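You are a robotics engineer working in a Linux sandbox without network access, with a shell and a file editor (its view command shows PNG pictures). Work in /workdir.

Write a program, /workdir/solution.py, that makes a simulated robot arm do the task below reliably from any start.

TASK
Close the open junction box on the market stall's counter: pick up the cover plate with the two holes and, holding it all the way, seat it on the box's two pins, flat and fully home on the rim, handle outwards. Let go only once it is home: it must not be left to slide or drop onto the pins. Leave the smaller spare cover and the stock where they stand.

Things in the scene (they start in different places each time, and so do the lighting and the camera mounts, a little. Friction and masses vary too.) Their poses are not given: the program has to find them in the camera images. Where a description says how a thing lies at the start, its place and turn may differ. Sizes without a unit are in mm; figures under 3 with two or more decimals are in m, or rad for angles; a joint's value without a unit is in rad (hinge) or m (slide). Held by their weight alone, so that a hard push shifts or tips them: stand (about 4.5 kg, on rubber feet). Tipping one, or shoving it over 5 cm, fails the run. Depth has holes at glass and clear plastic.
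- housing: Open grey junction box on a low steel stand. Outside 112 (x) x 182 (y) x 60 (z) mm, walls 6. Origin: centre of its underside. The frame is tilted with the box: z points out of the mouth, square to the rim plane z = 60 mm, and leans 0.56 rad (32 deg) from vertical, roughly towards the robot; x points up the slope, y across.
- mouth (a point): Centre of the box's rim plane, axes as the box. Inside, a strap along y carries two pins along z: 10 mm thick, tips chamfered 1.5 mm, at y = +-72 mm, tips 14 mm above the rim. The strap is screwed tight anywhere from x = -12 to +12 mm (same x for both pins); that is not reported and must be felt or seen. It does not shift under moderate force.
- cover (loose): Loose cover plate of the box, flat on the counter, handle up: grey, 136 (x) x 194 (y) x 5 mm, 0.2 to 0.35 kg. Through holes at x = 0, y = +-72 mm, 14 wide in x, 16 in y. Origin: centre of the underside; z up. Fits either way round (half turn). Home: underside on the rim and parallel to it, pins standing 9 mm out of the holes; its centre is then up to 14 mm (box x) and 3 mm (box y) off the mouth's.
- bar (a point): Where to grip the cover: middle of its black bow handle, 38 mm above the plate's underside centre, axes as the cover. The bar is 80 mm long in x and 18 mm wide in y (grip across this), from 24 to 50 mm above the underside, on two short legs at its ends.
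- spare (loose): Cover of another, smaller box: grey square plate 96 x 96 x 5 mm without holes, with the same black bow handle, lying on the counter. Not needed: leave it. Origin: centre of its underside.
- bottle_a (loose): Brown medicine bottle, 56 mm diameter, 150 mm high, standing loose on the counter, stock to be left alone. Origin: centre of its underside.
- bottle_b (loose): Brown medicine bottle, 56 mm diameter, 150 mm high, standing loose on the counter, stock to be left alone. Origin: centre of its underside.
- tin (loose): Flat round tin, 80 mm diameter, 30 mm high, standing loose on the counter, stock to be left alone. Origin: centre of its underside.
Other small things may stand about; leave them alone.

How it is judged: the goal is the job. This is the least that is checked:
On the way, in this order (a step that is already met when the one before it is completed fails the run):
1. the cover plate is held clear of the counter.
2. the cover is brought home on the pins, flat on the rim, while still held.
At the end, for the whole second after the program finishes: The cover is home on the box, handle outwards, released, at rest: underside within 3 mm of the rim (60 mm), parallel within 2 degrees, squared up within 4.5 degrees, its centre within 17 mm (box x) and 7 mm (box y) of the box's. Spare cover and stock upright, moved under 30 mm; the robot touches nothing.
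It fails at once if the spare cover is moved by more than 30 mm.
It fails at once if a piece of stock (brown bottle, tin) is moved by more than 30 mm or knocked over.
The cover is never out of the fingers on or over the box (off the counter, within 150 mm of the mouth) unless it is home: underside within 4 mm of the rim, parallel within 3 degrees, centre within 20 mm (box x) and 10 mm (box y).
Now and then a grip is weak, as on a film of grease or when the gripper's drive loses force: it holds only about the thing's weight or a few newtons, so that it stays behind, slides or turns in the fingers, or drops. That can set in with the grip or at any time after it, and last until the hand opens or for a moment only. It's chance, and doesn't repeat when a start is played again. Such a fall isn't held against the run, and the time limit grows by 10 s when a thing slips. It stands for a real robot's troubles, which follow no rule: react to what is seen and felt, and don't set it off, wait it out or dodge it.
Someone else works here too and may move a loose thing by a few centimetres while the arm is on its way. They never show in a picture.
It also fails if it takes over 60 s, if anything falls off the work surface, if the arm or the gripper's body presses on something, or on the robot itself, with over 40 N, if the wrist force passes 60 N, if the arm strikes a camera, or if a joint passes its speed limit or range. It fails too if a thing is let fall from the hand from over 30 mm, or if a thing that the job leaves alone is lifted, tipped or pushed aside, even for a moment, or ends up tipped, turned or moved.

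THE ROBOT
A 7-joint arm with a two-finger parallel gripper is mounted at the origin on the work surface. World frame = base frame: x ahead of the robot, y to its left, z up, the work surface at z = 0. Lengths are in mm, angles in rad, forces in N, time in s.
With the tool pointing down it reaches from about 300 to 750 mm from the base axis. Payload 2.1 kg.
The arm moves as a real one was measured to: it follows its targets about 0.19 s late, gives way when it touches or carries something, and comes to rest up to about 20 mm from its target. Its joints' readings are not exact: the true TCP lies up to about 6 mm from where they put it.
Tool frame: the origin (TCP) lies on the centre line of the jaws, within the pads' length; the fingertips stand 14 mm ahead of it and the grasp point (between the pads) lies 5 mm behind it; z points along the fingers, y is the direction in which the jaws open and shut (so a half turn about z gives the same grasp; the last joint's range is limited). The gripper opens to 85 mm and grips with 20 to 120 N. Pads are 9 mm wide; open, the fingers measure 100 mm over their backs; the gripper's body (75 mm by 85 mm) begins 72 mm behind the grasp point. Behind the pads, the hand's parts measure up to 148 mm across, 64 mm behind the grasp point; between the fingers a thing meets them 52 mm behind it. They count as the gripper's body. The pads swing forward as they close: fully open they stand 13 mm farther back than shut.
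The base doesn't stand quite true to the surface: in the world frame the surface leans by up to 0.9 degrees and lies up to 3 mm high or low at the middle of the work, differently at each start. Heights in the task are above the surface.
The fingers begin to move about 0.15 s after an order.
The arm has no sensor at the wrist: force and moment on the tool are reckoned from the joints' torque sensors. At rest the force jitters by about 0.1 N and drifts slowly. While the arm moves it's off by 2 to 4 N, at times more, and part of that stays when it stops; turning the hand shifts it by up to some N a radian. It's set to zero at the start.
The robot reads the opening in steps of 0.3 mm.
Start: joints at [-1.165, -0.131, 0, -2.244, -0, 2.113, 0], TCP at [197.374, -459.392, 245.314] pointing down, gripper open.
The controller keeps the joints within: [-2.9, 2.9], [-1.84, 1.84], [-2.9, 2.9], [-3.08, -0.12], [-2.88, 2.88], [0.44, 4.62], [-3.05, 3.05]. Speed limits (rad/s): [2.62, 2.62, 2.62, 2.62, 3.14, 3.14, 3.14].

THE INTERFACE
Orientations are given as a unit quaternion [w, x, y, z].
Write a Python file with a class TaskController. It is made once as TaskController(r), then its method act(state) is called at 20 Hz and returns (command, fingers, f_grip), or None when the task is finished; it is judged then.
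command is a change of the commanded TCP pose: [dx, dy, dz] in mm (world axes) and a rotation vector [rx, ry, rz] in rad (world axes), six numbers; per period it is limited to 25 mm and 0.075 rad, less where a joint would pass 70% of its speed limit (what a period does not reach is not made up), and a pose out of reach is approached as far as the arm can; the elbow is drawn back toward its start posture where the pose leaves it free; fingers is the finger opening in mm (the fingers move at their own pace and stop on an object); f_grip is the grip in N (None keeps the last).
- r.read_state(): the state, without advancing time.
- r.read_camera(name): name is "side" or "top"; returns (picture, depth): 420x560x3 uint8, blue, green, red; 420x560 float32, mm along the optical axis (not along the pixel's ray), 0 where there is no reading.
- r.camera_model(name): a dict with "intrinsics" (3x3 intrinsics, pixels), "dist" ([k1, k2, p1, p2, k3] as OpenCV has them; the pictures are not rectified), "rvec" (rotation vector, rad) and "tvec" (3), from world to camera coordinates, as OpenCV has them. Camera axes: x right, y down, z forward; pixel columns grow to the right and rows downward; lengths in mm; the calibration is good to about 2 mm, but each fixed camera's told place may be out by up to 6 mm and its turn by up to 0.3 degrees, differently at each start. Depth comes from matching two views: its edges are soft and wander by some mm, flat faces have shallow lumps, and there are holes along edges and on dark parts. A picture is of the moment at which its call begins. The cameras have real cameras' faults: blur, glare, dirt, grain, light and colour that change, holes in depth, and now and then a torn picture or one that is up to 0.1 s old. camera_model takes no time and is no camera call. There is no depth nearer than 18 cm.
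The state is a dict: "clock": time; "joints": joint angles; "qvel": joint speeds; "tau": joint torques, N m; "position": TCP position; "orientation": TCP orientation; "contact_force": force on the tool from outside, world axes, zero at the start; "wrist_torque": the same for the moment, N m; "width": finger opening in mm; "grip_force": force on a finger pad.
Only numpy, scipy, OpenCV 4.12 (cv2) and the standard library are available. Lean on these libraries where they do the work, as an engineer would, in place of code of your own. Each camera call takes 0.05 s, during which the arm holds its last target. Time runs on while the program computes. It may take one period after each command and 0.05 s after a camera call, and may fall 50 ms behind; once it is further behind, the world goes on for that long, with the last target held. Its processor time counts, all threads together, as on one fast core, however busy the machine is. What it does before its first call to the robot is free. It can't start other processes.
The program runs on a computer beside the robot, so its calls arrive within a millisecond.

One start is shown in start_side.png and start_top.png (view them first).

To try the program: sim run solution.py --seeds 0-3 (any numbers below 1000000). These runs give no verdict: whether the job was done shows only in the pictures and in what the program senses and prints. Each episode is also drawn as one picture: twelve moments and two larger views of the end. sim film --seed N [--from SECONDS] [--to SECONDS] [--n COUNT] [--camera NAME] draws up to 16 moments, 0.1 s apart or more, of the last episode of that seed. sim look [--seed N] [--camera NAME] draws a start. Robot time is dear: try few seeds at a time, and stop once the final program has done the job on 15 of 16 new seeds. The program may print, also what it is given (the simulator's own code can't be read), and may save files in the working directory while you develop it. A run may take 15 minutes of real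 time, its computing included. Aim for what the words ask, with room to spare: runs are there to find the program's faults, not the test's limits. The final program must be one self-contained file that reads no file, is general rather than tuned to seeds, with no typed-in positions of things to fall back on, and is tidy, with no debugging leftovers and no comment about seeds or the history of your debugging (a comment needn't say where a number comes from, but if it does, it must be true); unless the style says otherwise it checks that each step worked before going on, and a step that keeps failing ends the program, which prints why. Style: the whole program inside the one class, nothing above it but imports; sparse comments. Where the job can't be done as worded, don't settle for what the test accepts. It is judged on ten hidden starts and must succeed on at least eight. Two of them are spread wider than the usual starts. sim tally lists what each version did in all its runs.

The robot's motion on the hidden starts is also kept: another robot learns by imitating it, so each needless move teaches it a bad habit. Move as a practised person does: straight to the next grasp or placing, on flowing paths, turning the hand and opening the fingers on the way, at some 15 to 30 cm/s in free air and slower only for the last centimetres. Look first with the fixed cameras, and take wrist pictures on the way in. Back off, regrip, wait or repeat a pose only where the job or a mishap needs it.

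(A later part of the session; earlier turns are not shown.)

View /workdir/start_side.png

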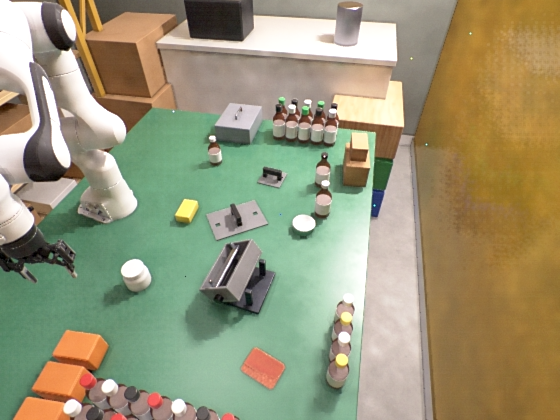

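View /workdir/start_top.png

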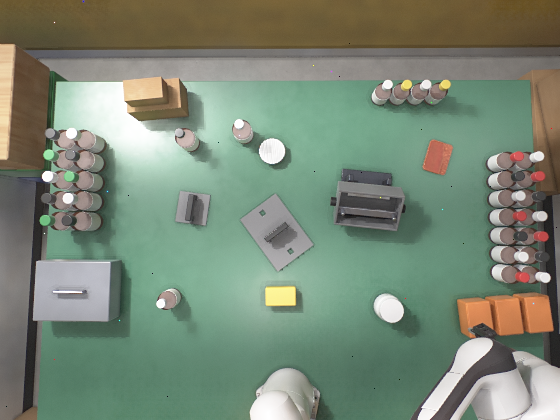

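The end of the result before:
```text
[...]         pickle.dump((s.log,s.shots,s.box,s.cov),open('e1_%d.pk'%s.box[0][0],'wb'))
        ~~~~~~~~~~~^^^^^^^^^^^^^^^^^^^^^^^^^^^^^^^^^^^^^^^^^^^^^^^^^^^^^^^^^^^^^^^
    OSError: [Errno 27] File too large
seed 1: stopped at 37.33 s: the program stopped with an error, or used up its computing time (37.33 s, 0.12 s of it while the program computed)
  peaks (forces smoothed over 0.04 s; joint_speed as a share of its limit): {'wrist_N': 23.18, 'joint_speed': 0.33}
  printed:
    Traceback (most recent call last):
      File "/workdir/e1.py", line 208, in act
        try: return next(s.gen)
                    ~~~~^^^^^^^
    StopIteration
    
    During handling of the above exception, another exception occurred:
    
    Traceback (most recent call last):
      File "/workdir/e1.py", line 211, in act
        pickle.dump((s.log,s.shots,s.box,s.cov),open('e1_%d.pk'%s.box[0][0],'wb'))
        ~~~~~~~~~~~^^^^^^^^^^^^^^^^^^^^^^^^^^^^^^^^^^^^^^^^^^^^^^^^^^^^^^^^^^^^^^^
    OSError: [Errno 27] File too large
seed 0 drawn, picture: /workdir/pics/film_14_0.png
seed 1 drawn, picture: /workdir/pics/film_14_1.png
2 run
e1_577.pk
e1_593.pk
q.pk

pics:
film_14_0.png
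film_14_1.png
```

```bash
cd /workdir; ls -la *.pk; cat > rec.py <<'E'
import pickle,numpy as np
from scipy.spatial.transform import Rotation
np.set_printoptions(precision=1,suppress=True,linewidth=200)
def load(f):
    u=pickle._Unpickler(open(f,'rb'))
    try: u.load()
    except Exception as e: pass
    vals=list(u.memo.values())
    log=[v for v in vals if isinstance(v,dict) and 'cp' in v and 'F' in v]
    shots=[v for v in vals if isinstance(v,tuple) and len(v)==4 and isinstance(v[1],str) and isinstance(v[0],int)]
    return log,shots
if __name__=='__main__':
  log,shots=load('e1_577.pk');print(len(log),[s[:2] for s in shots])
  B=(log[-1]['cR']*Rotation.from_rotvec([np.pi,0,0])).inv();P=[l for l in log if l['tag']=='hover'][-1]['cp']
  for i,l in enumerate(log):
    if i%3: continue
    b=l['tag'] in('hover','steps','ramp','push','pushed','ease','slide','home')
    T=B if b else Rotation.identity();o=P if b else 0
    print('%.2f %-6s'%(l['clock'],l['tag']),T.apply(l['cp']-o),T.apply(l['p']-l['cp']),np.degrees(T.apply((l['R']*l['cR'].inv()).as_rotvec())),T.apply(l['F']),T.apply(l['wrist_torque'])*10,'%.1f %.0f'%(l['width'],l['grip_force']))
E
python3 rec.py
```

View /workdir/pics/film_14_0.png

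```text
-rw-r--r-- 1 agent agent 67108864 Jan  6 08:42 e1_577.pk
-rw-r--r-- 1 agent agent 67108864 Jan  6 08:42 e1_593.pk
-rw-r--r-- 1 agent agent      770 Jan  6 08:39 q.pk
715 [(0, 'start'), (80, 'over'), (106, 'over2'), (142, 'down'), (204, 'lift'), (274, 'carry'), (314, 'hover'), (474, 'ramp')]
0.00 over   [ 196.3 -455.   246.6] [-0.2 -0.5  0. ] [-0.  0.  0.] [0. 0. 0.] [-0. -0. -0.] 85.3 0
0.48 over   [ 199.1 -447.2  246.4] [-2.9 -8.4  0.2] [-0.  -0.   0.1] [-0.1 -0.4  0. ] [-0.6  0.2 -0.1] 85.3 0
0.63 over   [ 204.8 -430.8  246.1] [ -8.4 -23.8  -0.5] [0.1 0.1 0.5] [ 0.1 -1.   0.1] [-1.6 -0.5 -0.5] 84.9 0
0.78 over   [ 213.2 -406.5  245.6] [-13.1 -40.8  -3.3] [0.5 0.3 1. ] [-1.8  1.4 -0.5] [2.8 2.8 1.2] 84.9 0
0.93 over   [ 224.1 -375.3  245.1] [-15.8 -54.9  -4.8] [0.7 0.6 1.4] [-0.8 -1.3 -1.5] [-1.8  1.7 -0.3] 84.9 0
1.08 over   [ 237.1 -337.9  244.4] [-17.4 -66.1  -4.2] [0.7 0.9 1.7] [-1.6 -1.  -1. ] [-1.6  3.1 -0. ] 84.9 0
1.23 over   [ 252.  -295.2  243.6] [-17.8 -75.1  -3. ] [0.6 0.9 2. ] [-0.5 -1.8 -1.5] [-2.9  1.2 -0.5] 84.9 0
1.38 over   [ 268.4 -248.1  242.7] [-17.7 -82.7  -2.3] [0.3 0.6 2.1] [ 0.   1.7 -2.9] [2.8 1.  0.9] 84.9 0
1.53 over   [ 286.1 -197.3  241.7] [-18.  -87.6  -2. ] [0.3 0.6 2.3] [-3.1 -0.5 -0.5] [-0.7  5.2  0.1] 84.9 0
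1.68 over   [ 304.7 -143.7  240.7] [-18.8 -90.2  -1.4] [0.3 0.6 2.4] [-1.7 -0.4 -0.4] [-0.6  2.8  0.1] 84.9 0
1.83 over   [324.1 -88.2 239.7] [-19.9 -91.6  -0.6] [0.2 0.6 2.5] [-1.   0.7 -0.9] [1.4 1.9 0.6] 84.9 0
1.98 over   [343.8 -31.6 238.6] [-21.6 -92.2   0. ] [-0.1  0.5  2.5] [ 0.7  0.5 -1.9] [ 1.  -0.4  0.2] 84.9 0
2.13 over   [363.6  25.3 237.6] [-24.3 -92.4  -0.1] [-0.5  0.2  2.5] [ 0.4  1.2 -2.3] [2.2 0.4 0.6] 84.9 0
2.28 over   [383.2  81.6 236.5] [-31.1 -92.7  -1.5] [-1.   0.2  2.4] [ 0.1  3.  -1.4] [5.4 0.1 1.3] 84.9 0
2.43 over   [402.3 136.6 235.5] [-37.4 -93.4   0.9] [-1.7  0.2  2.2] [-1.   0.7  0.3] [1.4 1.2 0.2] 84.9 0
2.58 over   [420.7 189.3 234.5] [-39.2 -92.2   3.2] [-2.1 -0.2  2.1] [ 1.3  1.1 -0.9] [ 2.  -1.9  0.5] 84.9 0
2.73 over   [438.  238.9 233.6] [-39.2 -87.2   3.3] [-1.7 -0.5  1.8] [ 0.1 -1.  -1.7] [-1.6  0.7 -0.6] 84.9 0
2.88 over   [453.9 284.7 232.7] [-38.4 -84.3   2.9] [-2.1 -0.5  1.7] [ 1.3  0.6 -1.1] [ 1.5 -1.7  0.3] 84.9 0
3.03 over   [468.2 325.7 232. ] [-36.8 -79.9   3.4] [-2.7 -0.7  1.8] [ 2.   1.1 -1.7] [ 2.3 -2.7  0.6] 84.9 0
3.18 over   [480.5 361.1 231.3] [-31.9 -71.2   5.5] [-2.4 -1.3  1.8] [-0.3 -1.  -0.4] [-1.4  0.8 -0.6] 84.9 0
3.33 over   [490.6 390.1 230.8] [-25.5 -56.5   6.3] [-1.  -1.8  1.8] [-0.   1.2 -0.6] [1.8 0.5 0.2] 84.9 0
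3.48 over   [498.2 411.9 230.3] [-20.5 -43.8   4.5] [-0.1 -1.2  1.5] [-0.7  1.5  0.1] [2.2 1.4 0.6] 84.9 0
3.63 over   [503.  425.5 230.1] [-15.3 -31.    1. ] [ 0.4 -0.5  1.1] [ 1.1 -1.5 -1.9] [-3.  -1.1 -0.9] 84.9 0
3.78 over   [504.6 430.3 230. ] [-10.3 -16.1  -2.3] [0.6 0.  0.8] [ 0.4 -0.1 -0.7] [-0.8 -0.5 -0.1] 84.9 0
3.93 over   [504.6 430.3 230. ] [-5.9 -4.8 -4.4] [0.6 0.2 0.7] [-1.4  1.6 -0.6] [1.9 2.3 0.4] 84.9 0
4.08 over   [504.6 430.3 230. ] [-1.9 -2.7 -5.4] [ 0.1 -0.1  0.6] [-0.6  1.6 -0.8] [2.7 0.9 0.8] 84.9 0
4.23 over   [504.6 430.3 230. ] [ 1.1 -3.1 -6.2] [-0.3 -0.5  0.4] [ 0.9  0.8 -0.7] [ 1.3 -1.4  0.4] 84.9 0
4.48 over2  [504.6 430.3 224.8] [ 2.4 -2.  -3.3] [-0.4 -0.4 -0.3] [ 0.3  0.3 -1.6] [ 0.6 -0.1  0.2] 84.9 0
4.63 over2  [504.6 430.3 202.2] [ 2.2 -1.7 18.1] [-0.6 -0.3 -0.4] [-0.9  0.1 -1. ] [ 0.   1.7 -0.1] 79.0 0
4.78 over2  [504.6 430.3 170. ] [ 1.4 -4.3 43.8] [-1.1 -0.  -0.5] [-0.5 -0.4  0. ] [-0.8  1.1 -0.1] 60.2 0
4.93 over2  [504.6 430.3 137.8] [ 0.6 -5.4 54.8] [-1.3 -0.  -0.5] [ 0.2  1.5 -0.9] [2.8 0.3 0.7] 59.9 0
5.08 over2  [504.6 430.3 115.2] [-0.9 -5.4 43.2] [-1.2  0.3 -0.4] [-0.2  0.8 -0.5] [1.4 0.1 0.3] 59.9 0
5.23 over2  [504.6 430.3 110. ] [-2.3 -5.7 15.1] [-1.2  0.7 -0.4] [ 1.1  0.6 -1.7] [ 1.3 -2.   0.4] 59.9 0
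5.38 over2  [504.6 430.3 110. ] [-2.2 -6.4 -4. ] [-1.4  0.9 -0.4] [ 0.1  1.5 -0.8] [ 2.8 -1.1  0.7] 59.9 0
5.53 over2  [504.6 430.3 110. ] [-1.6 -6.2 -7.1] [-1.5  0.7 -0.4] [ 0.5 -1.2 -0.9] [-1.8 -0.8 -0.5] 59.9 0
5.68 over2  [504.6 430.3 110. ] [-1.8 -5.4 -7.4] [-1.4  0.7 -0.4] [ 0.  -1.1 -1. ] [-1.6  0.  -0.6] 59.9 0
5.93 down   [504.6 430.3 102.9] [-1.8 -5.3 -0.1] [-1.4  0.7 -0.4] [ 0.5 -1.1 -1.2] [-1.6 -0.9 -0.4] 59.9 0
6.08 down   [504.6 430.3  85.6] [-1.1 -5.4 16.6] [-1.4  0.6 -0.5] [ 0.3  0.4 -2. ] [1.  0.  0.2] 59.9 0
6.23 down   [504.6 430.3  64.3] [-0.4 -5.8 32.9] [-1.4  0.3 -0.5] [ 1.  -1.4 -0.9] [-2.1 -1.1 -0.5] 59.9 0
6.38 down   [504.6 430.3  45. ] [-1.2 -6.3 35.8] [-1.4  0.2 -0.4] [ 0.9 -0.2  1. ] [-0.3 -2.1  0. ] 59.9 0
6.53 down   [504.6 430.3  33.9] [-2.2 -6.7 23.8] [-1.4  0.3 -0.4] [ 0.4 -0.8 -1.7] [-1.  -0.4 -0.3] 59.9 0
6.68 down   [504.6 430.3  33. ] [-2.9 -7.2  5. ] [-1.5  0.5 -0.4] [-0.1  1.8 -2. ] [3.5 0.3 0.9] 59.9 0
6.83 down   [504.6 430.3  33. ] [-3.4 -7.6 -3.9] [-1.5  0.6 -0.4] [-1.1  0.6 -2.9] [1.6 2.3 0.4] 59.9 0
6.98 down   [504.6 430.3  33. ] [-3.3 -7.2 -4.4] [-1.4  0.6 -0.4] [-1.6  1.3 -1.5] [2.5 3.  0.4] 59.9 0
7.13 down   [504.6 430.3  33. ] [-3.3 -6.9 -4.8] [-1.4  0.6 -0.4] [-1.6  1.3 -1.4] [2.7 2.9 0.5] 59.9 0
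7.28 down   [504.6 430.3  33. ] [-3.3 -6.9 -5.2] [-1.4  0.6 -0.4] [-0.8  1.5 -1.7] [2.8 1.5 0.5] 59.9 0
7.43 down   [504.6 430.3  33. ] [-3.2 -6.8 -5.4] [-1.4  0.6 -0.4] [-0.6  0.6 -1.9] [1.5 1.5 0. ] 59.9 0
7.58 down   [504.6 430.3  33. ] [-3.  -6.7 -5.5] [-1.4  0.6 -0.4] [ 0.   1.  -1.9] [2.2 0.4 0.4] 59.9 0
7.83 close  [504.6 430.3  33. ] [-3.  -6.6 -5.7] [-1.4  0.6 -0.4] [ 0.5  1.5 -2. ] [ 2.9 -0.4  0.8] 59.9 0
7.98 close  [504.6 430.3  33. ] [-2.9 -6.5 -5.8] [-1.4  0.6 -0.4] [ 0.7  1.3 -2. ] [ 2.5 -0.9  0.6] 46.6 0
8.13 close  [504.6 430.3  33. ] [-2.7 -6.6 -5.9] [-1.4  0.6 -0.4] [ 1.   1.6 -1.8] [ 3.1 -1.3  0.7] 24.0 0
8.28 close  [504.6 430.3  33. ] [-1.8 -5.9 -4.6] [-1.3  0.5 -0.4] [-0.8  0.6 -2. ] [ 1.8 -1.4  0. ] 15.7 98
8.43 close  [504.6 430.3  33. ] [-2.  -5.9 -4.9] [-1.4  0.5 -0.4] [-1.5 -0.2  0.2] [ 0.1 -0.6 -0.2] 15.7 98
8.58 close  [504.6 430.3  33. ] [-2.  -5.9 -5. ] [-1.4  0.4 -0.4] [-1.5 -0.2  0.9] [-0.1 -0.7 -0.1] 15.7 98
8.73 close  [504.6 430.3  33. ] [-2.  -5.9 -5. ] [-1.4  0.4 -0.4] [-1.5 -0.3  0.9] [-0.3 -0.6 -0.1] 15.7 98
8.88 close  [504.6 430.3  33. ] [-1.9 -5.9 -4.9] [-1.4  0.4 -0.4] [-1.5 -0.2  0.8] [-0.1 -0.6  0.1] 15.7 98
9.03 lift   [504.6 430.3  41.5] [ -2.   -5.9 -13.4] [-1.4  0.4 -0.4] [-1.5 -0.3  0.7] [-0.3 -0.6 -0.2] 15.7 98
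9.18 lift   [504.6 430.3  63.8] [ -1.7  -5.8 -35.2] [-1.3  0.4 -0.4] [-0.6  0.2 -2.9] [0.4 0.2 0. ] 15.7 97
9.33 lift   [504.6 430.3  95.3] [  0.2  -4.3 -61. ] [-1.   0.2 -0.4] [ 0.9  0.9 -5.3] [ 1.8 -2.1  0.4] 15.7 97
9.48 lift   [504.6 430.3 131.5] [  2.4  -3.1 -76.3] [-0.8 -0.  -0.4] [ 2.6 -0.5 -7.6] [-0.6 -3.7 -0. ] 15.7 97
9.63 lift   [504.6 430.3 167.7] [  4.1  -2.3 -76.4] [-0.9 -0.2 -0.5] [-0.8  0.3 -5.5] [0.8 1.8 0.1] 15.7 97
9.78 lift   [504.6 430.3 199.2] [  4.5  -2.1 -66.6] [-0.9 -0.3 -0.5] [ 0.  -1.3 -4.4] [-2.1  0.2 -0.7] 15.7 97
9.93 lift   [504.6 430.3 221.5] [  3.8  -2.7 -51.1] [-0.9 -0.4 -0.5] [-1.  -0.9 -3.1] [-1.4  1.5 -0.5] 15.7 97
10.08 lift   [504.6 430.3 230. ] [  3.1  -3.3 -30.5] [-0.9 -0.5 -0.6] [ 0.5  2.1 -3.2] [ 3.7 -0.7  1.1] 15.7 97
10.23 lift   [504.6 430.3 230. ] [  2.9  -3.5 -13.5] [-0.9 -0.5 -0.6] [ 0.7 -1.4 -4. ] [-2.2 -0.6 -0.5] 15.7 97
10.38 lift   [504.6 430.3 230. ] [  2.9  -3.5 -10.1] [-0.9 -0.5 -0.6] [ 0.7 -0.6 -4.4] [-0.9 -1.  -0.2] 15.7 97
10.53 lift   [504.6 430.3 230. ] [  2.6  -3.9 -10.3] [-1.  -0.5 -0.5] [ 0.6  0.2 -4.5] [ 0.6 -0.7  0.1] 15.7 97
10.68 lift   [504.6 430.3 230. ] [  2.6  -4.  -10.4] [-1.  -0.5 -0.6] [ 0.9  0.1 -4.3] [ 0.2 -1.4  0. ] 15.7 97
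10.83 carry  [504.6 429.6 230. ] [  2.5  -3.3 -10.4] [-1.  -0.4 -0.6] [ 0.7  0.1 -4. ] [ 0.4 -1.2  0.1] 15.7 97
11.08 carry  [504.7 420.5 230. ] [  2.5   5.8 -10.4] [-0.7 -0.2 -1.1] [ 0.5  0.2 -4.5] [ 0.6 -0.6  0.2] 15.7 97
11.23 carry  [504.9 401.4 230. ] [  3.5  23.  -10.7] [-0.1  0.2 -2. ] [-0.7  0.4 -4.9] [ 0.6  1.9 -0.1] 15.7 97
11.38 carry  [505.1 373.5 230. ] [  5.   41.8 -13.1] [ 0.5  1.  -2.9] [-0.7  2.6 -3.6] [4.5 1.  0.7] 15.7 97
11.53 carry  [505.4 337.9 229.9] [  4.   57.5 -14.7] [ 0.8  2.2 -3.9] [ 0.5  2.6 -3. ] [ 4.9 -1.5  0.7] 15.7 97
11.68 carry  [505.8 295.8 229.9] [  4.1  68.9 -13.5] [ 1.2  3.  -4.8] [ 1.   1.1 -4.1] [ 2.8 -1.4  0.3] 15.7 97
11.83 carry  [506.2 248.3 229.9] [  6.2  76.8 -11.8] [ 1.5  3.3 -5.5] [ 0.1  0.7 -5.7] [3.2 1.1 0.2] 15.7 97
11.98 carry  [506.7 196.6 229.8] [  7.7  82.3 -11. ] [ 1.7  3.4 -6.1] [-1.  -0.6 -4.7] [ 1.5  3.2 -0.8] 15.7 97
12.13 carry  [507.1 141.8 229.8] [  8.3  85.8 -10.8] [ 1.9  3.6 -6.6] [-1.2  1.1 -5. ] [5.1 4.3 0.3] 15.7 97
12.28 carry  [507.6  85.2 229.8] [  8.4  87.4 -10.7] [ 2.   3.7 -7. ] [-0.6 -0.1 -4.4] [ 3.7  3.6 -0.3] 15.7 97
12.43 carry  [508.1  27.7 229.7] [  7.9  87.1 -10.6] [ 2.1  3.7 -7.2] [ 1.1  2.2 -5.8] [8.4 2.4 1.6] 15.7 97
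12.58 carry  [508.6 -29.3 229.7] [  6.7  85.1 -10.6] [ 2.3  3.8 -7.3] [ 0.8  1.4 -5.5] [7.6 3.8 1.2] 15.7 97
12.73 carry  [509.1 -84.9 229.6] [  4.8  81.9 -10.8] [ 2.5  3.7 -7.2] [-2.5  1.  -4.7] [7.5 9.2 0.2] 15.7 97
12.88 carry  [ 509.6 -137.7  229.6] [  2.5  77.9 -11.1] [ 2.7  3.6 -7. ] [-2.2  1.6 -5.1] [ 9.1 10.1  0.9] 15.7 97
13.03 carry  [ 510.  -186.7  229.6] [  0.1  73.  -11.4] [ 2.8  3.5 -6.6] [-1.5  0.5 -5.9] [ 7.7 10.8  0.4] 15.7 97
13.18 carry  [ 510.4 -230.7  229.5] [ -3.2  67.7 -10.3] [ 3.   3.2 -6.1] [-2.1  0.  -4.8] [ 6.8 11.3 -0.4] 15.7 97
13.33 carry  [ 510.7 -268.6  229.5] [-6.7 60.3 -7.6] [ 2.7  2.8 -5.2] [-5.2  0.6 -5.1] [ 7.9 17.6 -0.2] 15.7 98
13.48 carry  [ 511.  -299.2  229.5] [-10.6  52.4  -8.1] [ 2.4  2.5 -4.3] [-3.6  0.2 -5.7] [ 7.4 15.9 -0.3] 15.7 97
13.63 carry  [ 511.2 -321.4  229.5] [-13.1  43.7 -10.6] [ 2.5  2.3 -3.3] [-3.1 -3.6 -7.9] [ 2.5 18.  -4. ] 15.7 97
13.78 carry  [ 511.3 -334.   229.5] [-12.7  31.3 -11.5] [ 2.2  2.  -2.3] [-2.5  0.6 -5.7] [ 8.  15.6  0.7] 15.7 97
13.93 carry  [ 511.3 -336.5  229.5] [-11.1  16.5 -12.1] [ 1.7  1.7 -1.2] [-4.8 -1.4 -6.7] [ 5.2 20.3 -1.7] 15.7 97
14.08 carry  [ 511.3 -336.5  229.5] [-10.3   7.  -13. ] [ 1.2  1.8 -0.6] [-3.4  0.2 -6.1] [ 7.7 17.4  0.1] 15.7 97
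14.23 carry  [ 511.3 -336.5  229.5] [ -9.9   5.  -13.6] [ 0.9  1.9 -0.5] [-4.   0.4 -5.5] [ 7.7 17.8 -0.1] 15.7 97
14.38 carry  [ 511.3 -336.5  229.5] [ -9.2   5.9 -13.4] [ 0.9  1.9 -0.4] [-3.6 -0.2 -5.7] [ 6.9 17.6 -0.6] 15.7 97
14.63 hover  [ 0.   0.  70.4] [-16.1   0.1  -0.7] [-0.4  2.  -0.1] [-5.2 -2.9 -4.1] [-5.3 18.   1.5] 15.7 97
14.78 hover  [-0.  -0.  58.8] [-16.1   0.   10.3] [-0.3  2.  -0.2] [-5.2 -2.  -3.9] [-4.3 18.   1.6] 15.7 97
14.93 hover  [ 0.   0.  43.1] [-16.4   0.6  21.1] [ 0.   1.9 -0.3] [-4.9 -1.3 -4. ] [-3.  17.6  1.5] 15.7 97
15.08 hover  [-0.  -0.  26.4] [-17.1   1.2  26.5] [ 0.2  1.9 -0.4] [-5.2 -2.4 -2.4] [-4.3 17.8  1.7] 15.7 97
15.23 hover  [-0.   0.  11.7] [-17.8   1.8  25.2] [ 0.3  1.9 -0.3] [-4.3 -1.4 -3.4] [-2.8 16.5  1.4] 15.7 97
15.38 hover  [-0.   0.   2.1] [-18.3   2.1  17.6] [ 0.1  2.  -0.2] [-6.2 -4.  -4.3] [-7.6 19.5  2.1] 15.7 97
15.53 hover  [0. 0. 0.] [-18.7   1.7   4.9] [-0.   2.1 -0.1] [-5.4 -2.9 -5.2] [-6.  18.4  1.7] 15.7 97
15.68 hover  [0. 0. 0.] [-18.5   0.7  -4.1] [-0.2  2.2 -0.1] [-4.4  0.7 -5.5] [ 0.2 16.6  1.5] 15.7 98
15.83 hover  [0. 0. 0.] [-17.6   0.3  -6.2] [-0.2  2.2 -0.2] [-5.6 -0.7 -4.4] [-2.  18.6  1.9] 15.7 98
15.98 hover  [0. 0. 0.] [-16.3   0.4  -6. ] [-0.1  2.1 -0.3] [-6.6  0.6 -3.8] [ 0.5 20.2  2.6] 15.7 98
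16.13 hover  [0. 0. 0.] [-16.    0.7  -6.2] [ 0.   2.  -0.3] [-6.6  0.  -3.4] [-0.3 20.4  2.5] 15.7 98
16.28 hover  [0. 0. 0.] [-16.1   0.8  -6.3] [ 0.1  2.  -0.3] [-6.5 -0.1 -3.2] [-0.6 20.1  2.4] 15.7 98
16.43 hover  [0. 0. 0.] [-16.    0.5  -6.5] [0.1 2.  0. ] [-6.5 -0.7 -3.3] [-1.6 20.   2.4] 15.7 97
16.68 steps  [ 2. -0.  0.] [-17.9  -0.1  -6.7] [0.1 2.  0.3] [-6.6 -0.1 -4. ] [-0.7 20.1  2.5] 15.7 97
16.83 steps  [ 2. -0.  0.] [-17.4  -0.1  -6.6] [0.1 2.  0.3] [-6.5 -0.1 -4.2] [-1.  20.1  2.5] 15.7 97
16.98 steps  [ 2. -0.  0.] [-16.    0.1  -6.4] [0.1 1.9 0.4] [-5.  -1.5 -4.8] [-3.8 17.8  1.8] 15.7 97
17.13 steps  [ 2. -0.  0.] [-15.7   0.1  -6.4] [0.1 1.9 0.4] [-4.8 -1.4 -3.9] [-2.9 17.2  1.6] 15.7 97
17.28 steps  [ 4.  0. -0.] [-17.7  -0.   -6.5] [0.1 1.9 0.4] [-4.9 -1.5 -4.3] [-3.5 17.4  1.5] 15.7 97
17.43 steps  [ 4.  0. -0.] [-17.2  -0.1  -6.5] [0.1 1.9 0.4] [-4.8 -2.4 -4.5] [-5.  17.4  1.3] 15.7 97
17.58 steps  [ 4.  0. -0.] [-15.8  -0.   -6.2] [0.1 1.8 0.4] [-6.2 -4.  -6.2] [-8.7 19.9  2.1] 15.7 97
17.73 steps  [ 4.  0. -0.] [-15.4  -0.   -6.2] [0.1 1.8 0.4] [-7.1 -4.  -6. ] [-8.6 21.4  2.4] 15.7 97
17.88 steps  [ 6. -0.  0.] [-17.3   0.   -6.2] [0.1 1.8 0.4] [-7.3 -3.8 -5.9] [-8.1 21.7  2.7] 15.7 97
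18.03 steps  [ 6. -0.  0.] [-16.9  -0.   -6.2] [0.1 1.8 0.4] [-5.9 -3.1 -5.3] [-6.5 19.4  2. ] 15.7 97
18.18 steps  [ 6. -0.  0.] [-15.5  -0.1  -5.9] [0.1 1.6 0.3] [-6.3 -2.  -5.6] [-4.9 20.2  2.2] 15.7 98
18.33 steps  [ 6. -0.  0.] [-15.    0.   -5.8] [0.1 1.6 0.3] [-6.  -3.  -5.8] [-6.5 19.8  2. ] 15.7 98
18.48 steps  [ 4.  0. -0.] [-13.   -0.   -5.8] [0.1 1.6 0.3] [-5.7 -3.  -5.6] [-6.4 19.1  1.8] 15.7 98
18.63 steps  [ 4.  0. -0.] [-13.1  -0.   -5.9] [0.1 1.6 0.3] [-5.9 -3.  -5.5] [-6.5 19.5  1.9] 15.7 98
18.78 steps  [ 4.  0. -0.] [-13.1   0.1  -6. ] [0.1 1.6 0.3] [-6.1 -2.9 -5.4] [-6.3 19.7  2.1] 15.7 98
18.93 steps  [ 4.  0. -0.] [-13.1   0.   -6. ] [0.1 1.7 0.3] [-5.7 -3.  -5.6] [-6.6 19.1  1.9] 15.7 98
19.08 steps  [ 2. -0.  0.] [-11.1   0.   -6.1] [0.1 1.7 0.3] [-5.5 -3.1 -5.7] [-6.7 18.8  1.9] 15.7 98
19.23 steps  [ 2. -0.  0.] [-11.1   0.   -6.1] [0.1 1.7 0.3] [-5.7 -2.7 -5.6] [-6.1 19.2  1.8] 15.7 98
19.38 steps  [ 2. -0.  0.] [-11.1   0.1  -6.1] [0.1 1.7 0.3] [-6.  -2.9 -5.7] [-6.5 19.6  1.8] 15.7 98
19.53 steps  [ 2. -0.  0.] [-11.1   0.1  -6.2] [0.1 1.7 0.3] [-5.8 -2.7 -5.7] [-6.1 19.2  2. ] 15.7 98
19.68 steps  [0. 0. 0.] [-9.2  0.1 -6.2] [0.1 1.7 0.3] [-5.7 -2.5 -5.5] [-5.7 19.1  1.9] 15.7 98
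19.83 steps  [0. 0. 0.] [-9.3  0.1 -6.2] [0.1 1.7 0.3] [-5.6 -2.5 -5.6] [-5.6 19.   2. ] 15.7 98
19.98 steps  [0. 0. 0.] [-9.9  0.1 -6.4] [0.1 1.8 0.3] [-5.3 -2.3 -4.6] [-4.9 18.2  1.7] 15.7 98
20.13 steps  [0. 0. 0.] [-10.2   0.1  -6.5] [0.1 1.8 0.3] [-5.6 -1.5 -4.3] [-3.4 18.9  2. ] 15.7 98
20.28 steps  [-0.  3.  0.] [-10.2  -2.9  -6.5] [0.1 1.8 0.3] [-5.6 -1.7 -4.5] [-3.7 18.9  2. ] 15.7 98
20.43 steps  [-0.  3.  0.] [-10.2  -2.4  -6.6] [0.1 1.8 0.3] [-4.8 -1.6 -5.3] [-3.9 17.5  1.4] 15.7 98
20.58 steps  [-0.  3.  0.] [-10.2  -1.4  -6.6] [0.1 1.8 0.3] [-4.4 -0.7 -5.3] [-2.5 16.8  1.4] 15.7 98
20.73 steps  [-0.  3.  0.] [-10.1  -0.8  -6.6] [0.1 1.8 0.3] [-4.3 -0.5 -5.3] [-2.2 16.7  1.4] 15.7 98
20.88 steps  [-0.  6.  0.] [-10.1  -3.5  -6.6] [0.1 1.8 0.3] [-4.6 -1.1 -5. ] [-3.  17.1  1.5] 15.7 98
21.03 steps  [-0.  6.  0.] [-10.1  -3.   -6.6] [0.  1.8 0.3] [-4.8 -0.8 -5. ] [-2.5 17.4  1.5] 15.7 98
21.18 steps  [-0.  6.  0.] [-10.1  -2.1  -6.6] [0.  1.8 0.3] [-4.8 -1.5 -3.9] [-3.2 17.4  1.4] 15.7 98
21.33 steps  [-0.  6.  0.] [-10.1  -1.6  -6.6] [0.  1.8 0.3] [-5.  -1.2 -3.3] [-2.4 17.7  1.5] 15.7 98
21.48 steps  [-0.  3.  0.] [-10.1   1.7  -6.6] [0.  1.8 0.3] [-5.2 -0.8 -3.4] [-1.7 18.   1.7] 15.7 98
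21.63 steps  [-0.  3.  0.] [-10.2   1.6  -6.6] [0.  1.8 0.3] [-5.5 -0.7 -4.4] [-2.  18.6  1.7] 15.7 98
21.78 steps  [-0.  3.  0.] [-10.2   0.5  -6.6] [0.  1.8 0.1] [-5.4  0.5 -4. ] [ 0.5 18.4  2. ] 15.7 98
21.93 steps  [-0.  3.  0.] [-10.1  -0.2  -6.6] [0.  1.8 0.1] [-4.8 -0.2 -3.3] [-0.5 17.3  1.5] 15.7 98
22.08 steps  [0. 0. 0.] [-10.2   2.9  -6.6] [0.  1.8 0.1] [-4.9 -0.1 -3.2] [-0.4 17.4  1.5] 15.7 98
22.23 steps  [0. 0. 0.] [-10.2   2.7  -6.7] [0.1 1.8 0. ] [-5.6  0.1 -3.2] [-0.1 18.6  1.9] 15.7 98
22.38 steps  [0. 0. 0.] [-10.2   0.7  -6.7] [ 0.   1.8 -0.2] [-5.4  0.5 -3.2] [ 0.7 18.3  1.9] 15.7 98
22.53 steps  [0. 0. 0.] [-10.2  -0.1  -6.7] [ 0.   1.8 -0.3] [-5.2  0.3 -3.5] [ 0.1 18.   1.8] 15.7 98
22.68 ramp   [0.2 0.  0. ] [-10.4   0.2  -6.7] [ 0.   1.8 -0.3] [-5.4 -0.2 -4.1] [-1.  18.4  1.8] 15.7 98
22.83 ramp   [ 0.9  0.  -0. ] [-11.1   0.6  -6.7] [ 0.1  1.8 -0.3] [-5.3  0.4 -4. ] [ 0.1 18.3  1.8] 15.7 98
22.98 ramp   [ 2.1  0.  -0. ] [-12.4   0.6  -6.7] [ 0.1  1.8 -0.3] [-5.1  0.3 -3.9] [-0.2 18.   1.7] 15.7 98
23.13 ramp   [ 3.7 -0.   0. ] [-13.9   0.5  -6.7] [ 0.1  1.8 -0.2] [-4.9 -0.1 -4.1] [-0.8 17.6  1.6] 15.7 98
23.28 ramp   [ 5.4  0.  -0. ] [-15.6   0.4  -6.7] [ 0.1  1.8 -0.2] [-5.5 -0.2 -3.9] [-0.8 18.5  1.9] 15.7 98
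23.43 ramp   [ 7.2  0.  -0. ] [-17.4   0.4  -6.7] [ 0.1  1.8 -0.1] [-5.5 -0.1 -3.7] [-0.7 18.5  2. ] 15.7 98
23.58 ramp   [8.9 0.  0. ] [-18.2   0.4  -6.5] [ 0.1  1.7 -0.1] [-4.6 -1.1 -4.6] [-2.9 17.2  1.4] 15.7 98
23.73 ramp   [10.3 -0.   0. ] [-17.6   0.4  -5.9] [ 0.1  1.6 -0. ] [-4.8 -3.  -4.5] [-5.8 17.4  1.4] 15.7 98
23.88 ramp   [11.4 -0.   0. ] [-16.5   0.3  -5.3] [ 0.1  1.4 -0. ] [-5.5 -2.3 -5. ] [-5.  18.8  1.8] 15.7 98
24.03 ramp   [12.  0. -0.] [-15.5   0.3  -4.9] [0.1 1.2 0. ] [-5.8 -1.4 -6. ] [-3.9 19.6  1.9] 15.7 98
24.18 ramp   [12. -0.  0.] [-14.4   0.3  -4.6] [0.1 1.1 0.1] [-5.  -1.6 -5.9] [-4.4 18.2  1.5] 15.7 98
24.33 ramp   [12. -0.  0.] [-14.1   0.2  -4.5] [0.1 1.1 0.1] [-4.5 -1.8 -6.1] [-4.7 17.3  1.4] 15.7 98
24.48 ramp   [12. -0.  0.] [-14.1   0.2  -4.5] [0.1 1.1 0.1] [-4.6 -2.  -6. ] [-4.9 17.5  1.3] 15.7 98
24.63 push   [12.   0.  -0.5] [-14.1   0.2  -4. ] [0.1 1.1 0.1] [-4.8 -1.7 -5.8] [-4.3 17.6  1.5] 15.7 98
24.88 push   [12.  0. -2.] [-14.1   0.2  -2.5] [0.1 1.1 0.2] [-5.2 -1.9 -5.3] [-4.6 18.5  1.7] 15.7 98
25.03 push   [12.   0.  -3.5] [-14.3   0.2  -1.5] [0.1 1.2 0.2] [-4.6 -2.  -5.8] [-5.  17.6  1.4] 15.7 98
25.18 push   [12.  0. -5.] [-14.7   0.2  -1.3] [0.1 1.3 0.2] [-5.9 -1.7 -6.1] [-4.4 19.6  2. ] 15.7 98
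25.33 push   [12.   0.  -6.5] [-15.    0.1  -1.3] [0.1 1.3 0.2] [-6.1 -1.7 -4.7] [-3.9 19.7  1.9] 15.7 98
25.48 push   [12.  0. -8.] [-15.2   0.1  -1.4] [0.1 1.4 0.2] [-4.5 -1.7 -3.9] [-3.5 17.   1.3] 15.7 98
25.63 push   [12.   0.  -9.5] [-15.4   0.1  -1.3] [0.1 1.5 0.2] [-4.4 -2.1 -3.5] [-4.  16.9  1.2] 15.7 98
25.78 push   [ 12.   0. -11.] [-15.6   0.1  -1.2] [0.1 1.6 0.3] [-3.9 -2.  -1.8] [-3.1 15.8  1. ] 15.7 98
25.93 push   [ 12.    0.  -12.5] [-15.7   0.1  -1.2] [0.1 1.7 0.3] [-4.2 -2.1 -2.2] [-3.4 16.3  1.1] 15.7 98
26.08 push   [ 12.   0. -14.] [-15.9   0.   -1.1] [0.1 1.7 0.3] [-3.6 -1.5 -1.5] [-2.1 15.1  0.9] 15.7 98
26.23 push   [ 12.    0.  -15.5] [-16.1  -0.   -1. ] [0.  1.8 0.3] [-4.5 -2.6 -3.1] [-4.6 16.8  1.3] 15.7 98
26.38 push   [ 12.   0. -17.] [-16.3  -0.1  -1. ] [0.  1.9 0.3] [-5.3 -3.5 -3.7] [-6.5 18.1  1.6] 15.7 98
26.53 push   [ 12.    0.  -18.5] [-16.4  -0.   -0.9] [0.  2.  0.3] [-5.2 -3.4 -3.1] [-6.1 18.   1.7] 15.7 98
26.68 push   [ 12.   0. -20.] [-16.6  -0.1  -0.9] [0.  2.  0.3] [-5.8 -3.9 -3.8] [-7.2 19.   1.9] 15.7 98
26.83 push   [ 12.    0.  -21.5] [-16.7  -0.1  -0.8] [0.  2.1 0.3] [-4.4 -4.1 -4.4] [-7.9 16.7  1.2] 15.7 98
26.98 push   [ 12.   0. -23.] [-16.7  -0.1  -0.8] [0.  2.1 0.3] [-5.3 -3.6 -4. ] [-6.8 17.9  1.7] 15.7 98
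27.13 push   [ 12.    0.  -24.5] [-16.7  -0.1  -0.8] [0.  2.1 0.3] [-5.1 -2.7 -5. ] [-5.7 17.8  1.5] 15.7 98
27.28 push   [ 12.   0. -26.] [-16.8  -0.2  -0.8] [0.  2.1 0.3] [-4.9 -0.9 -5.4] [-2.7 17.4  1.6] 15.7 98
27.43 push   [ 12.    0.  -27.5] [-16.7  -0.1  -0.7] [0.  2.1 0.3] [-4.3 -1.  -4.4] [-2.6 16.3  1.2] 15.7 98
27.58 push   [ 12.   0. -29.] [-16.4  -0.1   0. ] [0.  2.  0.3] [-5.3 -1.  -1.7] [-3.5 18.4  1.5] 15.7 98
27.73 push   [ 12.    0.  -30.5] [-16.   -0.2   1.4] [0.  2.  0.3] [-6.  -1.2 -1.2] [-4.5 19.9  1.7] 15.7 98
27.88 push   [ 12.   0. -32.] [-15.7  -0.2   2.8] [-0.   2.   0.3] [-6.6 -1.3  0.3] [-5.  21.3  1.7] 15.7 98
28.03 push   [ 12.    0.  -33.5] [-15.4  -0.3   4.1] [-0.   1.9  0.2] [-6.8 -1.8  1.7] [-6.3 21.9  1.7] 15.7 98
28.18 push   [ 12.   0. -35.] [-15.2  -0.2   5.5] [-0.   1.9  0.2] [-7.1 -1.5  2.2] [-6.8 22.6  1.5] 15.7 98
28.33 push   [ 12.    0.  -36.5] [-14.9  -0.2   6.8] [-0.   1.8  0.2] [-6.8 -1.4  3.5] [-7.2 22.3  1.1] 15.7 98
28.48 push   [ 12.   0. -38.] [-14.6  -0.2   8.1] [-0.   1.8  0.1] [-6.6 -1.   4.1] [-7.2 22.3  1. ] 15.7 98
28.63 push   [ 12.    0.  -39.5] [-14.4  -0.2   9.5] [-0.   1.8  0.1] [-6.5 -0.5  4.7] [-7.6 22.5  0.6] 15.7 98
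28.78 push   [ 12.   0. -41.] [-14.1  -0.2  10.8] [-0.   1.7  0.1] [-6.9  0.3  6.2] [-6.6 23.3  0.7] 15.7 99
28.93 push   [ 12.    0.  -42.5] [-14.   -0.1  12.1] [-0.   1.7  0. ] [-7.2  0.   7.3] [-7.6 24.3  0.5] 15.7 99
29.08 push   [ 12.   0. -44.] [-13.7  -0.1  13.5] [-0.   1.6  0. ] [-6.7 -0.5  7.6] [-9.  22.9  1. ] 15.7 99
29.23 push   [ 12.    0.  -45.5] [-12.1  -0.4  14.8] [-0.1  1.4  0.1] [-7.  -1.5  8.5] [-10.9  23.9   1.4] 15.7 99
29.38 push   [ 12.   0. -47.] [-11.8  -0.4  16.2] [-0.1  1.4  0.1] [-7.2 -1.3  9.5] [-10.6  25.    1.2] 15.7 99
29.53 push   [ 12.    0.  -48.5] [-11.8  -0.4  17.7] [-0.1  1.4  0.1] [-7.6 -1.2 10.7] [-10.6  25.9   1. ] 15.7 99
29.68 push   [ 12.   0. -50.] [-11.8  -0.3  19.2] [-0.1  1.4  0.1] [-7.9 -1.1 11.6] [-10.5  26.9   1. ] 15.7 99
29.83 pushed [ 12.    0.  -50.5] [-11.8  -0.3  19.6] [-0.1  1.4  0.1] [-8.2 -1.  12.9] [-10.1  28.    0.9] 15.7 100
29.98 pushed [ 12.    0.  -50.5] [-11.8  -0.4  19.6] [-0.1  1.4  0.1] [-8.3 -0.9 13.3] [-10.1  28.4   1. ] 15.7 100
30.13 pushed [ 12.    0.  -50.5] [-11.7  -0.4  19.6] [-0.1  1.4  0.1] [-8.3 -1.  13.3] [-9.9 28.2  1. ] 15.7 100
30.28 pushed [ 12.    0.  -50.5] [-11.8  -0.4  19.6] [-0.1  1.4  0.1] [-8.3 -0.9 13.4] [-10.   28.2   1. ] 15.7 100
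30.43 pushed [ 12.    0.  -50.5] [-11.8  -0.3  19.6] [-0.1  1.4  0.1] [-8.2 -0.9 13.3] [-10.   28.1   1. ] 15.7 100
30.58 pushed [ 12.    0.  -50.5] [-11.7  -0.3  19.6] [-0.1  1.4  0.1] [-8.3 -0.9 13.2] [-10.   28.    0.9] 15.7 100
30.73 pushed [ 12.    0.  -50.5] [-11.8  -0.3  19.6] [-0.1  1.4  0.1] [-8.2 -0.9 13.4] [-9.8 28.   1. ] 15.7 100
30.98 ease   [ 12.    0.  -49.6] [-11.8  -0.4  18.8] [-0.1  1.4  0.1] [-8.1 -0.9 13.4] [-9.9 28.1  0.9] 15.7 100
31.13 ease   [ 12.    0.  -47.9] [-11.8  -0.3  17. ] [-0.1  1.4  0.1] [-8.2 -0.9 13.4] [-9.8 27.9  0.9] 15.7 100
31.28 ease   [ 12.    0.  -46.6] [-11.8  -0.3  15.7] [-0.1  1.4  0.1] [-8.1 -0.8 13.3] [-9.8 27.9  0.9] 15.7 100
31.43 ease   [ 12.    0.  -46.5] [-11.8  -0.3  15.6] [-0.1  1.4  0.1] [-8.1 -0.9 13.3] [-9.9 28.   1. ] 15.7 100
31.58 ease   [ 12.    0.  -46.5] [-11.8  -0.3  15.6] [-0.1  1.4  0.1] [-8.2 -0.8 13.4] [-9.9 28.1  0.9] 15.7 100
31.73 ease   [ 12.    0.  -46.5] [-11.8  -0.3  15.6] [-0.1  1.4  0.1] [-8.1 -0.8 13.4] [-9.7 28.   1. ] 15.7 100
31.88 slide  [ 12.    0.  -46.5] [-11.8  -0.4  15.6] [-0.1  1.4  0.1] [-8.1 -0.9 13.4] [-9.9 28.   0.8] 15.7 100
32.03 slide  [ 11.7   0.  -46.5] [-11.5  -0.4  15.6] [-0.1  1.4  0.1] [-8.1 -0.8 13.4] [-9.6 28.   0.9] 15.7 100
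32.18 slide  [ 11.2   0.  -46.5] [-11.   -0.3  15.6] [-0.1  1.4  0.1] [-8.1 -0.9 13.4] [-10.   27.9   0.9] 15.7 100
32.33 slide  [ 10.5   0.  -46.5] [-10.3  -0.3  15.6] [-0.1  1.4  0.1] [-8.2 -0.8 13.5] [-9.8 28.2  0.9] 15.7 100
32.48 slide  [  9.6   0.  -46.5] [-9.4 -0.4 15.6] [-0.1  1.4  0.1] [-8.2 -0.8 13.4] [-9.9 28.1  0.7] 15.7 100
32.63 slide  [  8.5   0.  -46.5] [-8.2 -0.4 15.6] [-0.1  1.4  0.1] [-8.2 -0.9 13.4] [-9.8 28.2  0.9] 15.7 100
32.78 slide  [  7.3   0.  -46.5] [-7.  -0.4 15.6] [-0.1  1.4  0.1] [-8.2 -1.  13.5] [-9.9 28.2  0.9] 15.7 100
32.93 slide  [  5.9   0.  -46.5] [-5.6 -0.4 15.6] [-0.1  1.4  0.1] [-8.2 -1.  13.6] [-10.1  28.4   1. ] 15.7 100
33.08 slide  [  4.5   0.  -46.5] [-4.3 -0.4 15.6] [-0.1  1.3  0.1] [-7.6 -0.7 13.8] [-9.3 26.7  0.7] 15.7 100
33.23 slide  [  3.    0.  -46.5] [-3.  -0.3 15.6] [-0.1  1.2  0.1] [-7.  -0.8 13.2] [-9.3 25.   0.8] 15.7 100
33.38 slide  [  1.5   0.  -46.5] [-1.6 -0.3 15.6] [-0.1  1.   0.1] [-6.2  0.1 12.5] [-7.6 22.6  0.6] 15.7 100
33.53 slide  [  0.    0.  -46.5] [-0.3 -0.3 15.6] [-0.1  0.9  0.1] [-6.4 -0.1 11.8] [-7.9 22.1  1.1] 15.7 99
33.68 slide  [ -1.4   0.  -46.5] [ 1.  -0.3 15.6] [-0.1  0.7  0.1] [-5.8 -0.2 11.1] [-8.2 20.3  0.9] 15.7 99
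33.83 slide  [ -2.8   0.  -46.5] [ 2.3 -0.3 15.6] [-0.1  0.5  0.1] [-5.2 -0.1 11.1] [-7.8 18.7  0.8] 15.7 99
33.98 slide  [ -4.1   0.  -46.5] [ 3.4 -0.2 15.6] [-0.1  0.4  0.1] [-4.7 -0.9 10.9] [-9.2 17.2  0.6] 15.7 99
34.13 slide  [ -5.2   0.  -46.5] [ 4.4 -0.3 15.5] [-0.1  0.2  0.1] [-4.3 -0.9 11. ] [-8.9 16.   0.6] 15.7 99
34.28 slide  [ -6.2   0.  -46.5] [ 5.3 -0.2 15.5] [-0.1  0.1  0.2] [-3.9 -0.7 10.6] [-8.6 14.7  0.5] 15.7 99
34.43 slide  [ -7.    0.  -46.5] [ 5.9 -0.2 15.5] [-0.1 -0.   0.2] [-2.9 -0.9 10.1] [-9.3 12.6  0.4] 15.7 99
34.58 slide  [ -7.6   0.  -46.5] [ 6.3 -0.3 15.5] [-0.1 -0.1  0.2] [-2.6 -0.8 11. ] [-8.7 11.9  0.4] 15.7 99
34.73 slide  [ -7.9   0.  -46.5] [ 6.5 -0.3 15.5] [-0.1 -0.2  0.2] [-2.5 -0.5 11.5] [-8.  11.3  0.4] 15.7 99
34.88 slide  [ -8.    0.  -46.5] [ 6.5 -0.3 15.5] [-0.1 -0.2  0.2] [-2.3 -0.7 11.3] [-8.4 10.9  0.4] 15.7 99
35.03 slide  [ -8.    0.  -46.5] [ 6.4 -0.3 15.5] [-0.1 -0.2  0.2] [-2.4 -0.5 11.1] [-8.  11.1  0.6] 15.7 99
35.18 slide  [ -8.    0.  -46.5] [ 6.4 -0.3 15.5] [-0.1 -0.2  0.2] [-2.5 -0.5 11.1] [-8.1 11.4  0.4] 15.7 99
35.33 slide  [ -8.    0.  -46.5] [ 6.4 -0.4 15.5] [-0.1 -0.2  0.2] [-2.6 -0.6 11.1] [-8.4 11.3  0.4] 15.7 99
35.58 home   [ -8.    0.  -47.1] [ 6.4 -0.3 16.1] [-0.1 -0.2  0.2] [-2.5 -0.8 11.3] [-8.5 11.4  0.4] 15.7 99
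35.73 home   [ -8.    0.  -48.7] [ 6.4 -0.3 17.7] [-0.1 -0.2  0.2] [-2.5 -0.7 11.2] [-8.5 11.5  0.4] 15.7 99
35.88 home   [ -8.    0.  -50.8] [ 6.3 -0.3 19.7] [-0.1 -0.2  0.2] [-3.  -1.  12.6] [-9.  12.5  0.4] 15.7 99
36.03 home   [ -8.   0. -53.] [ 6.3 -0.3 21.9] [-0.1 -0.2  0.2] [-3.  -1.  14.7] [-8.8 13.  -0. ] 15.7 99
36.18 home   [ -8.    0.  -54.9] [ 6.4 -0.3 23.8] [-0.1 -0.3  0.2] [-3.3 -0.7 16.4] [-8.4 14.1  0.2] 15.7 100
36.33 home   [ -8.    0.  -56.2] [ 6.4 -0.3 25.1] [-0.1 -0.3  0.2] [-4.  -0.6 17.7] [-8.4 15.6  0.2] 15.7 100
36.48 home   [ -8.    0.  -56.5] [ 6.4 -0.3 25.3] [-0.1 -0.3  0.2] [-4.3 -0.7 18.6] [-8.6 16.5  0.4] 15.7 100
36.63 home   [ -8.    0.  -56.5] [ 6.4 -0.3 25.3] [-0.1 -0.3  0.2] [-4.4 -0.7 18.9] [-8.4 16.7  0.4] 15.7 100
36.78 home   [ -8.    0.  -56.5] [ 6.3 -0.3 25.3] [-0.1 -0.3  0.2] [-4.4 -0.7 18.9] [-8.6 16.8  0.3] 15.7 100
36.93 home   [ -8.    0.  -56.5] [ 6.4 -0.3 25.3] [-0.1 -0.3  0.2] [-4.4 -0.6 18.9] [-8.4 16.7  0.3] 15.7 100
```

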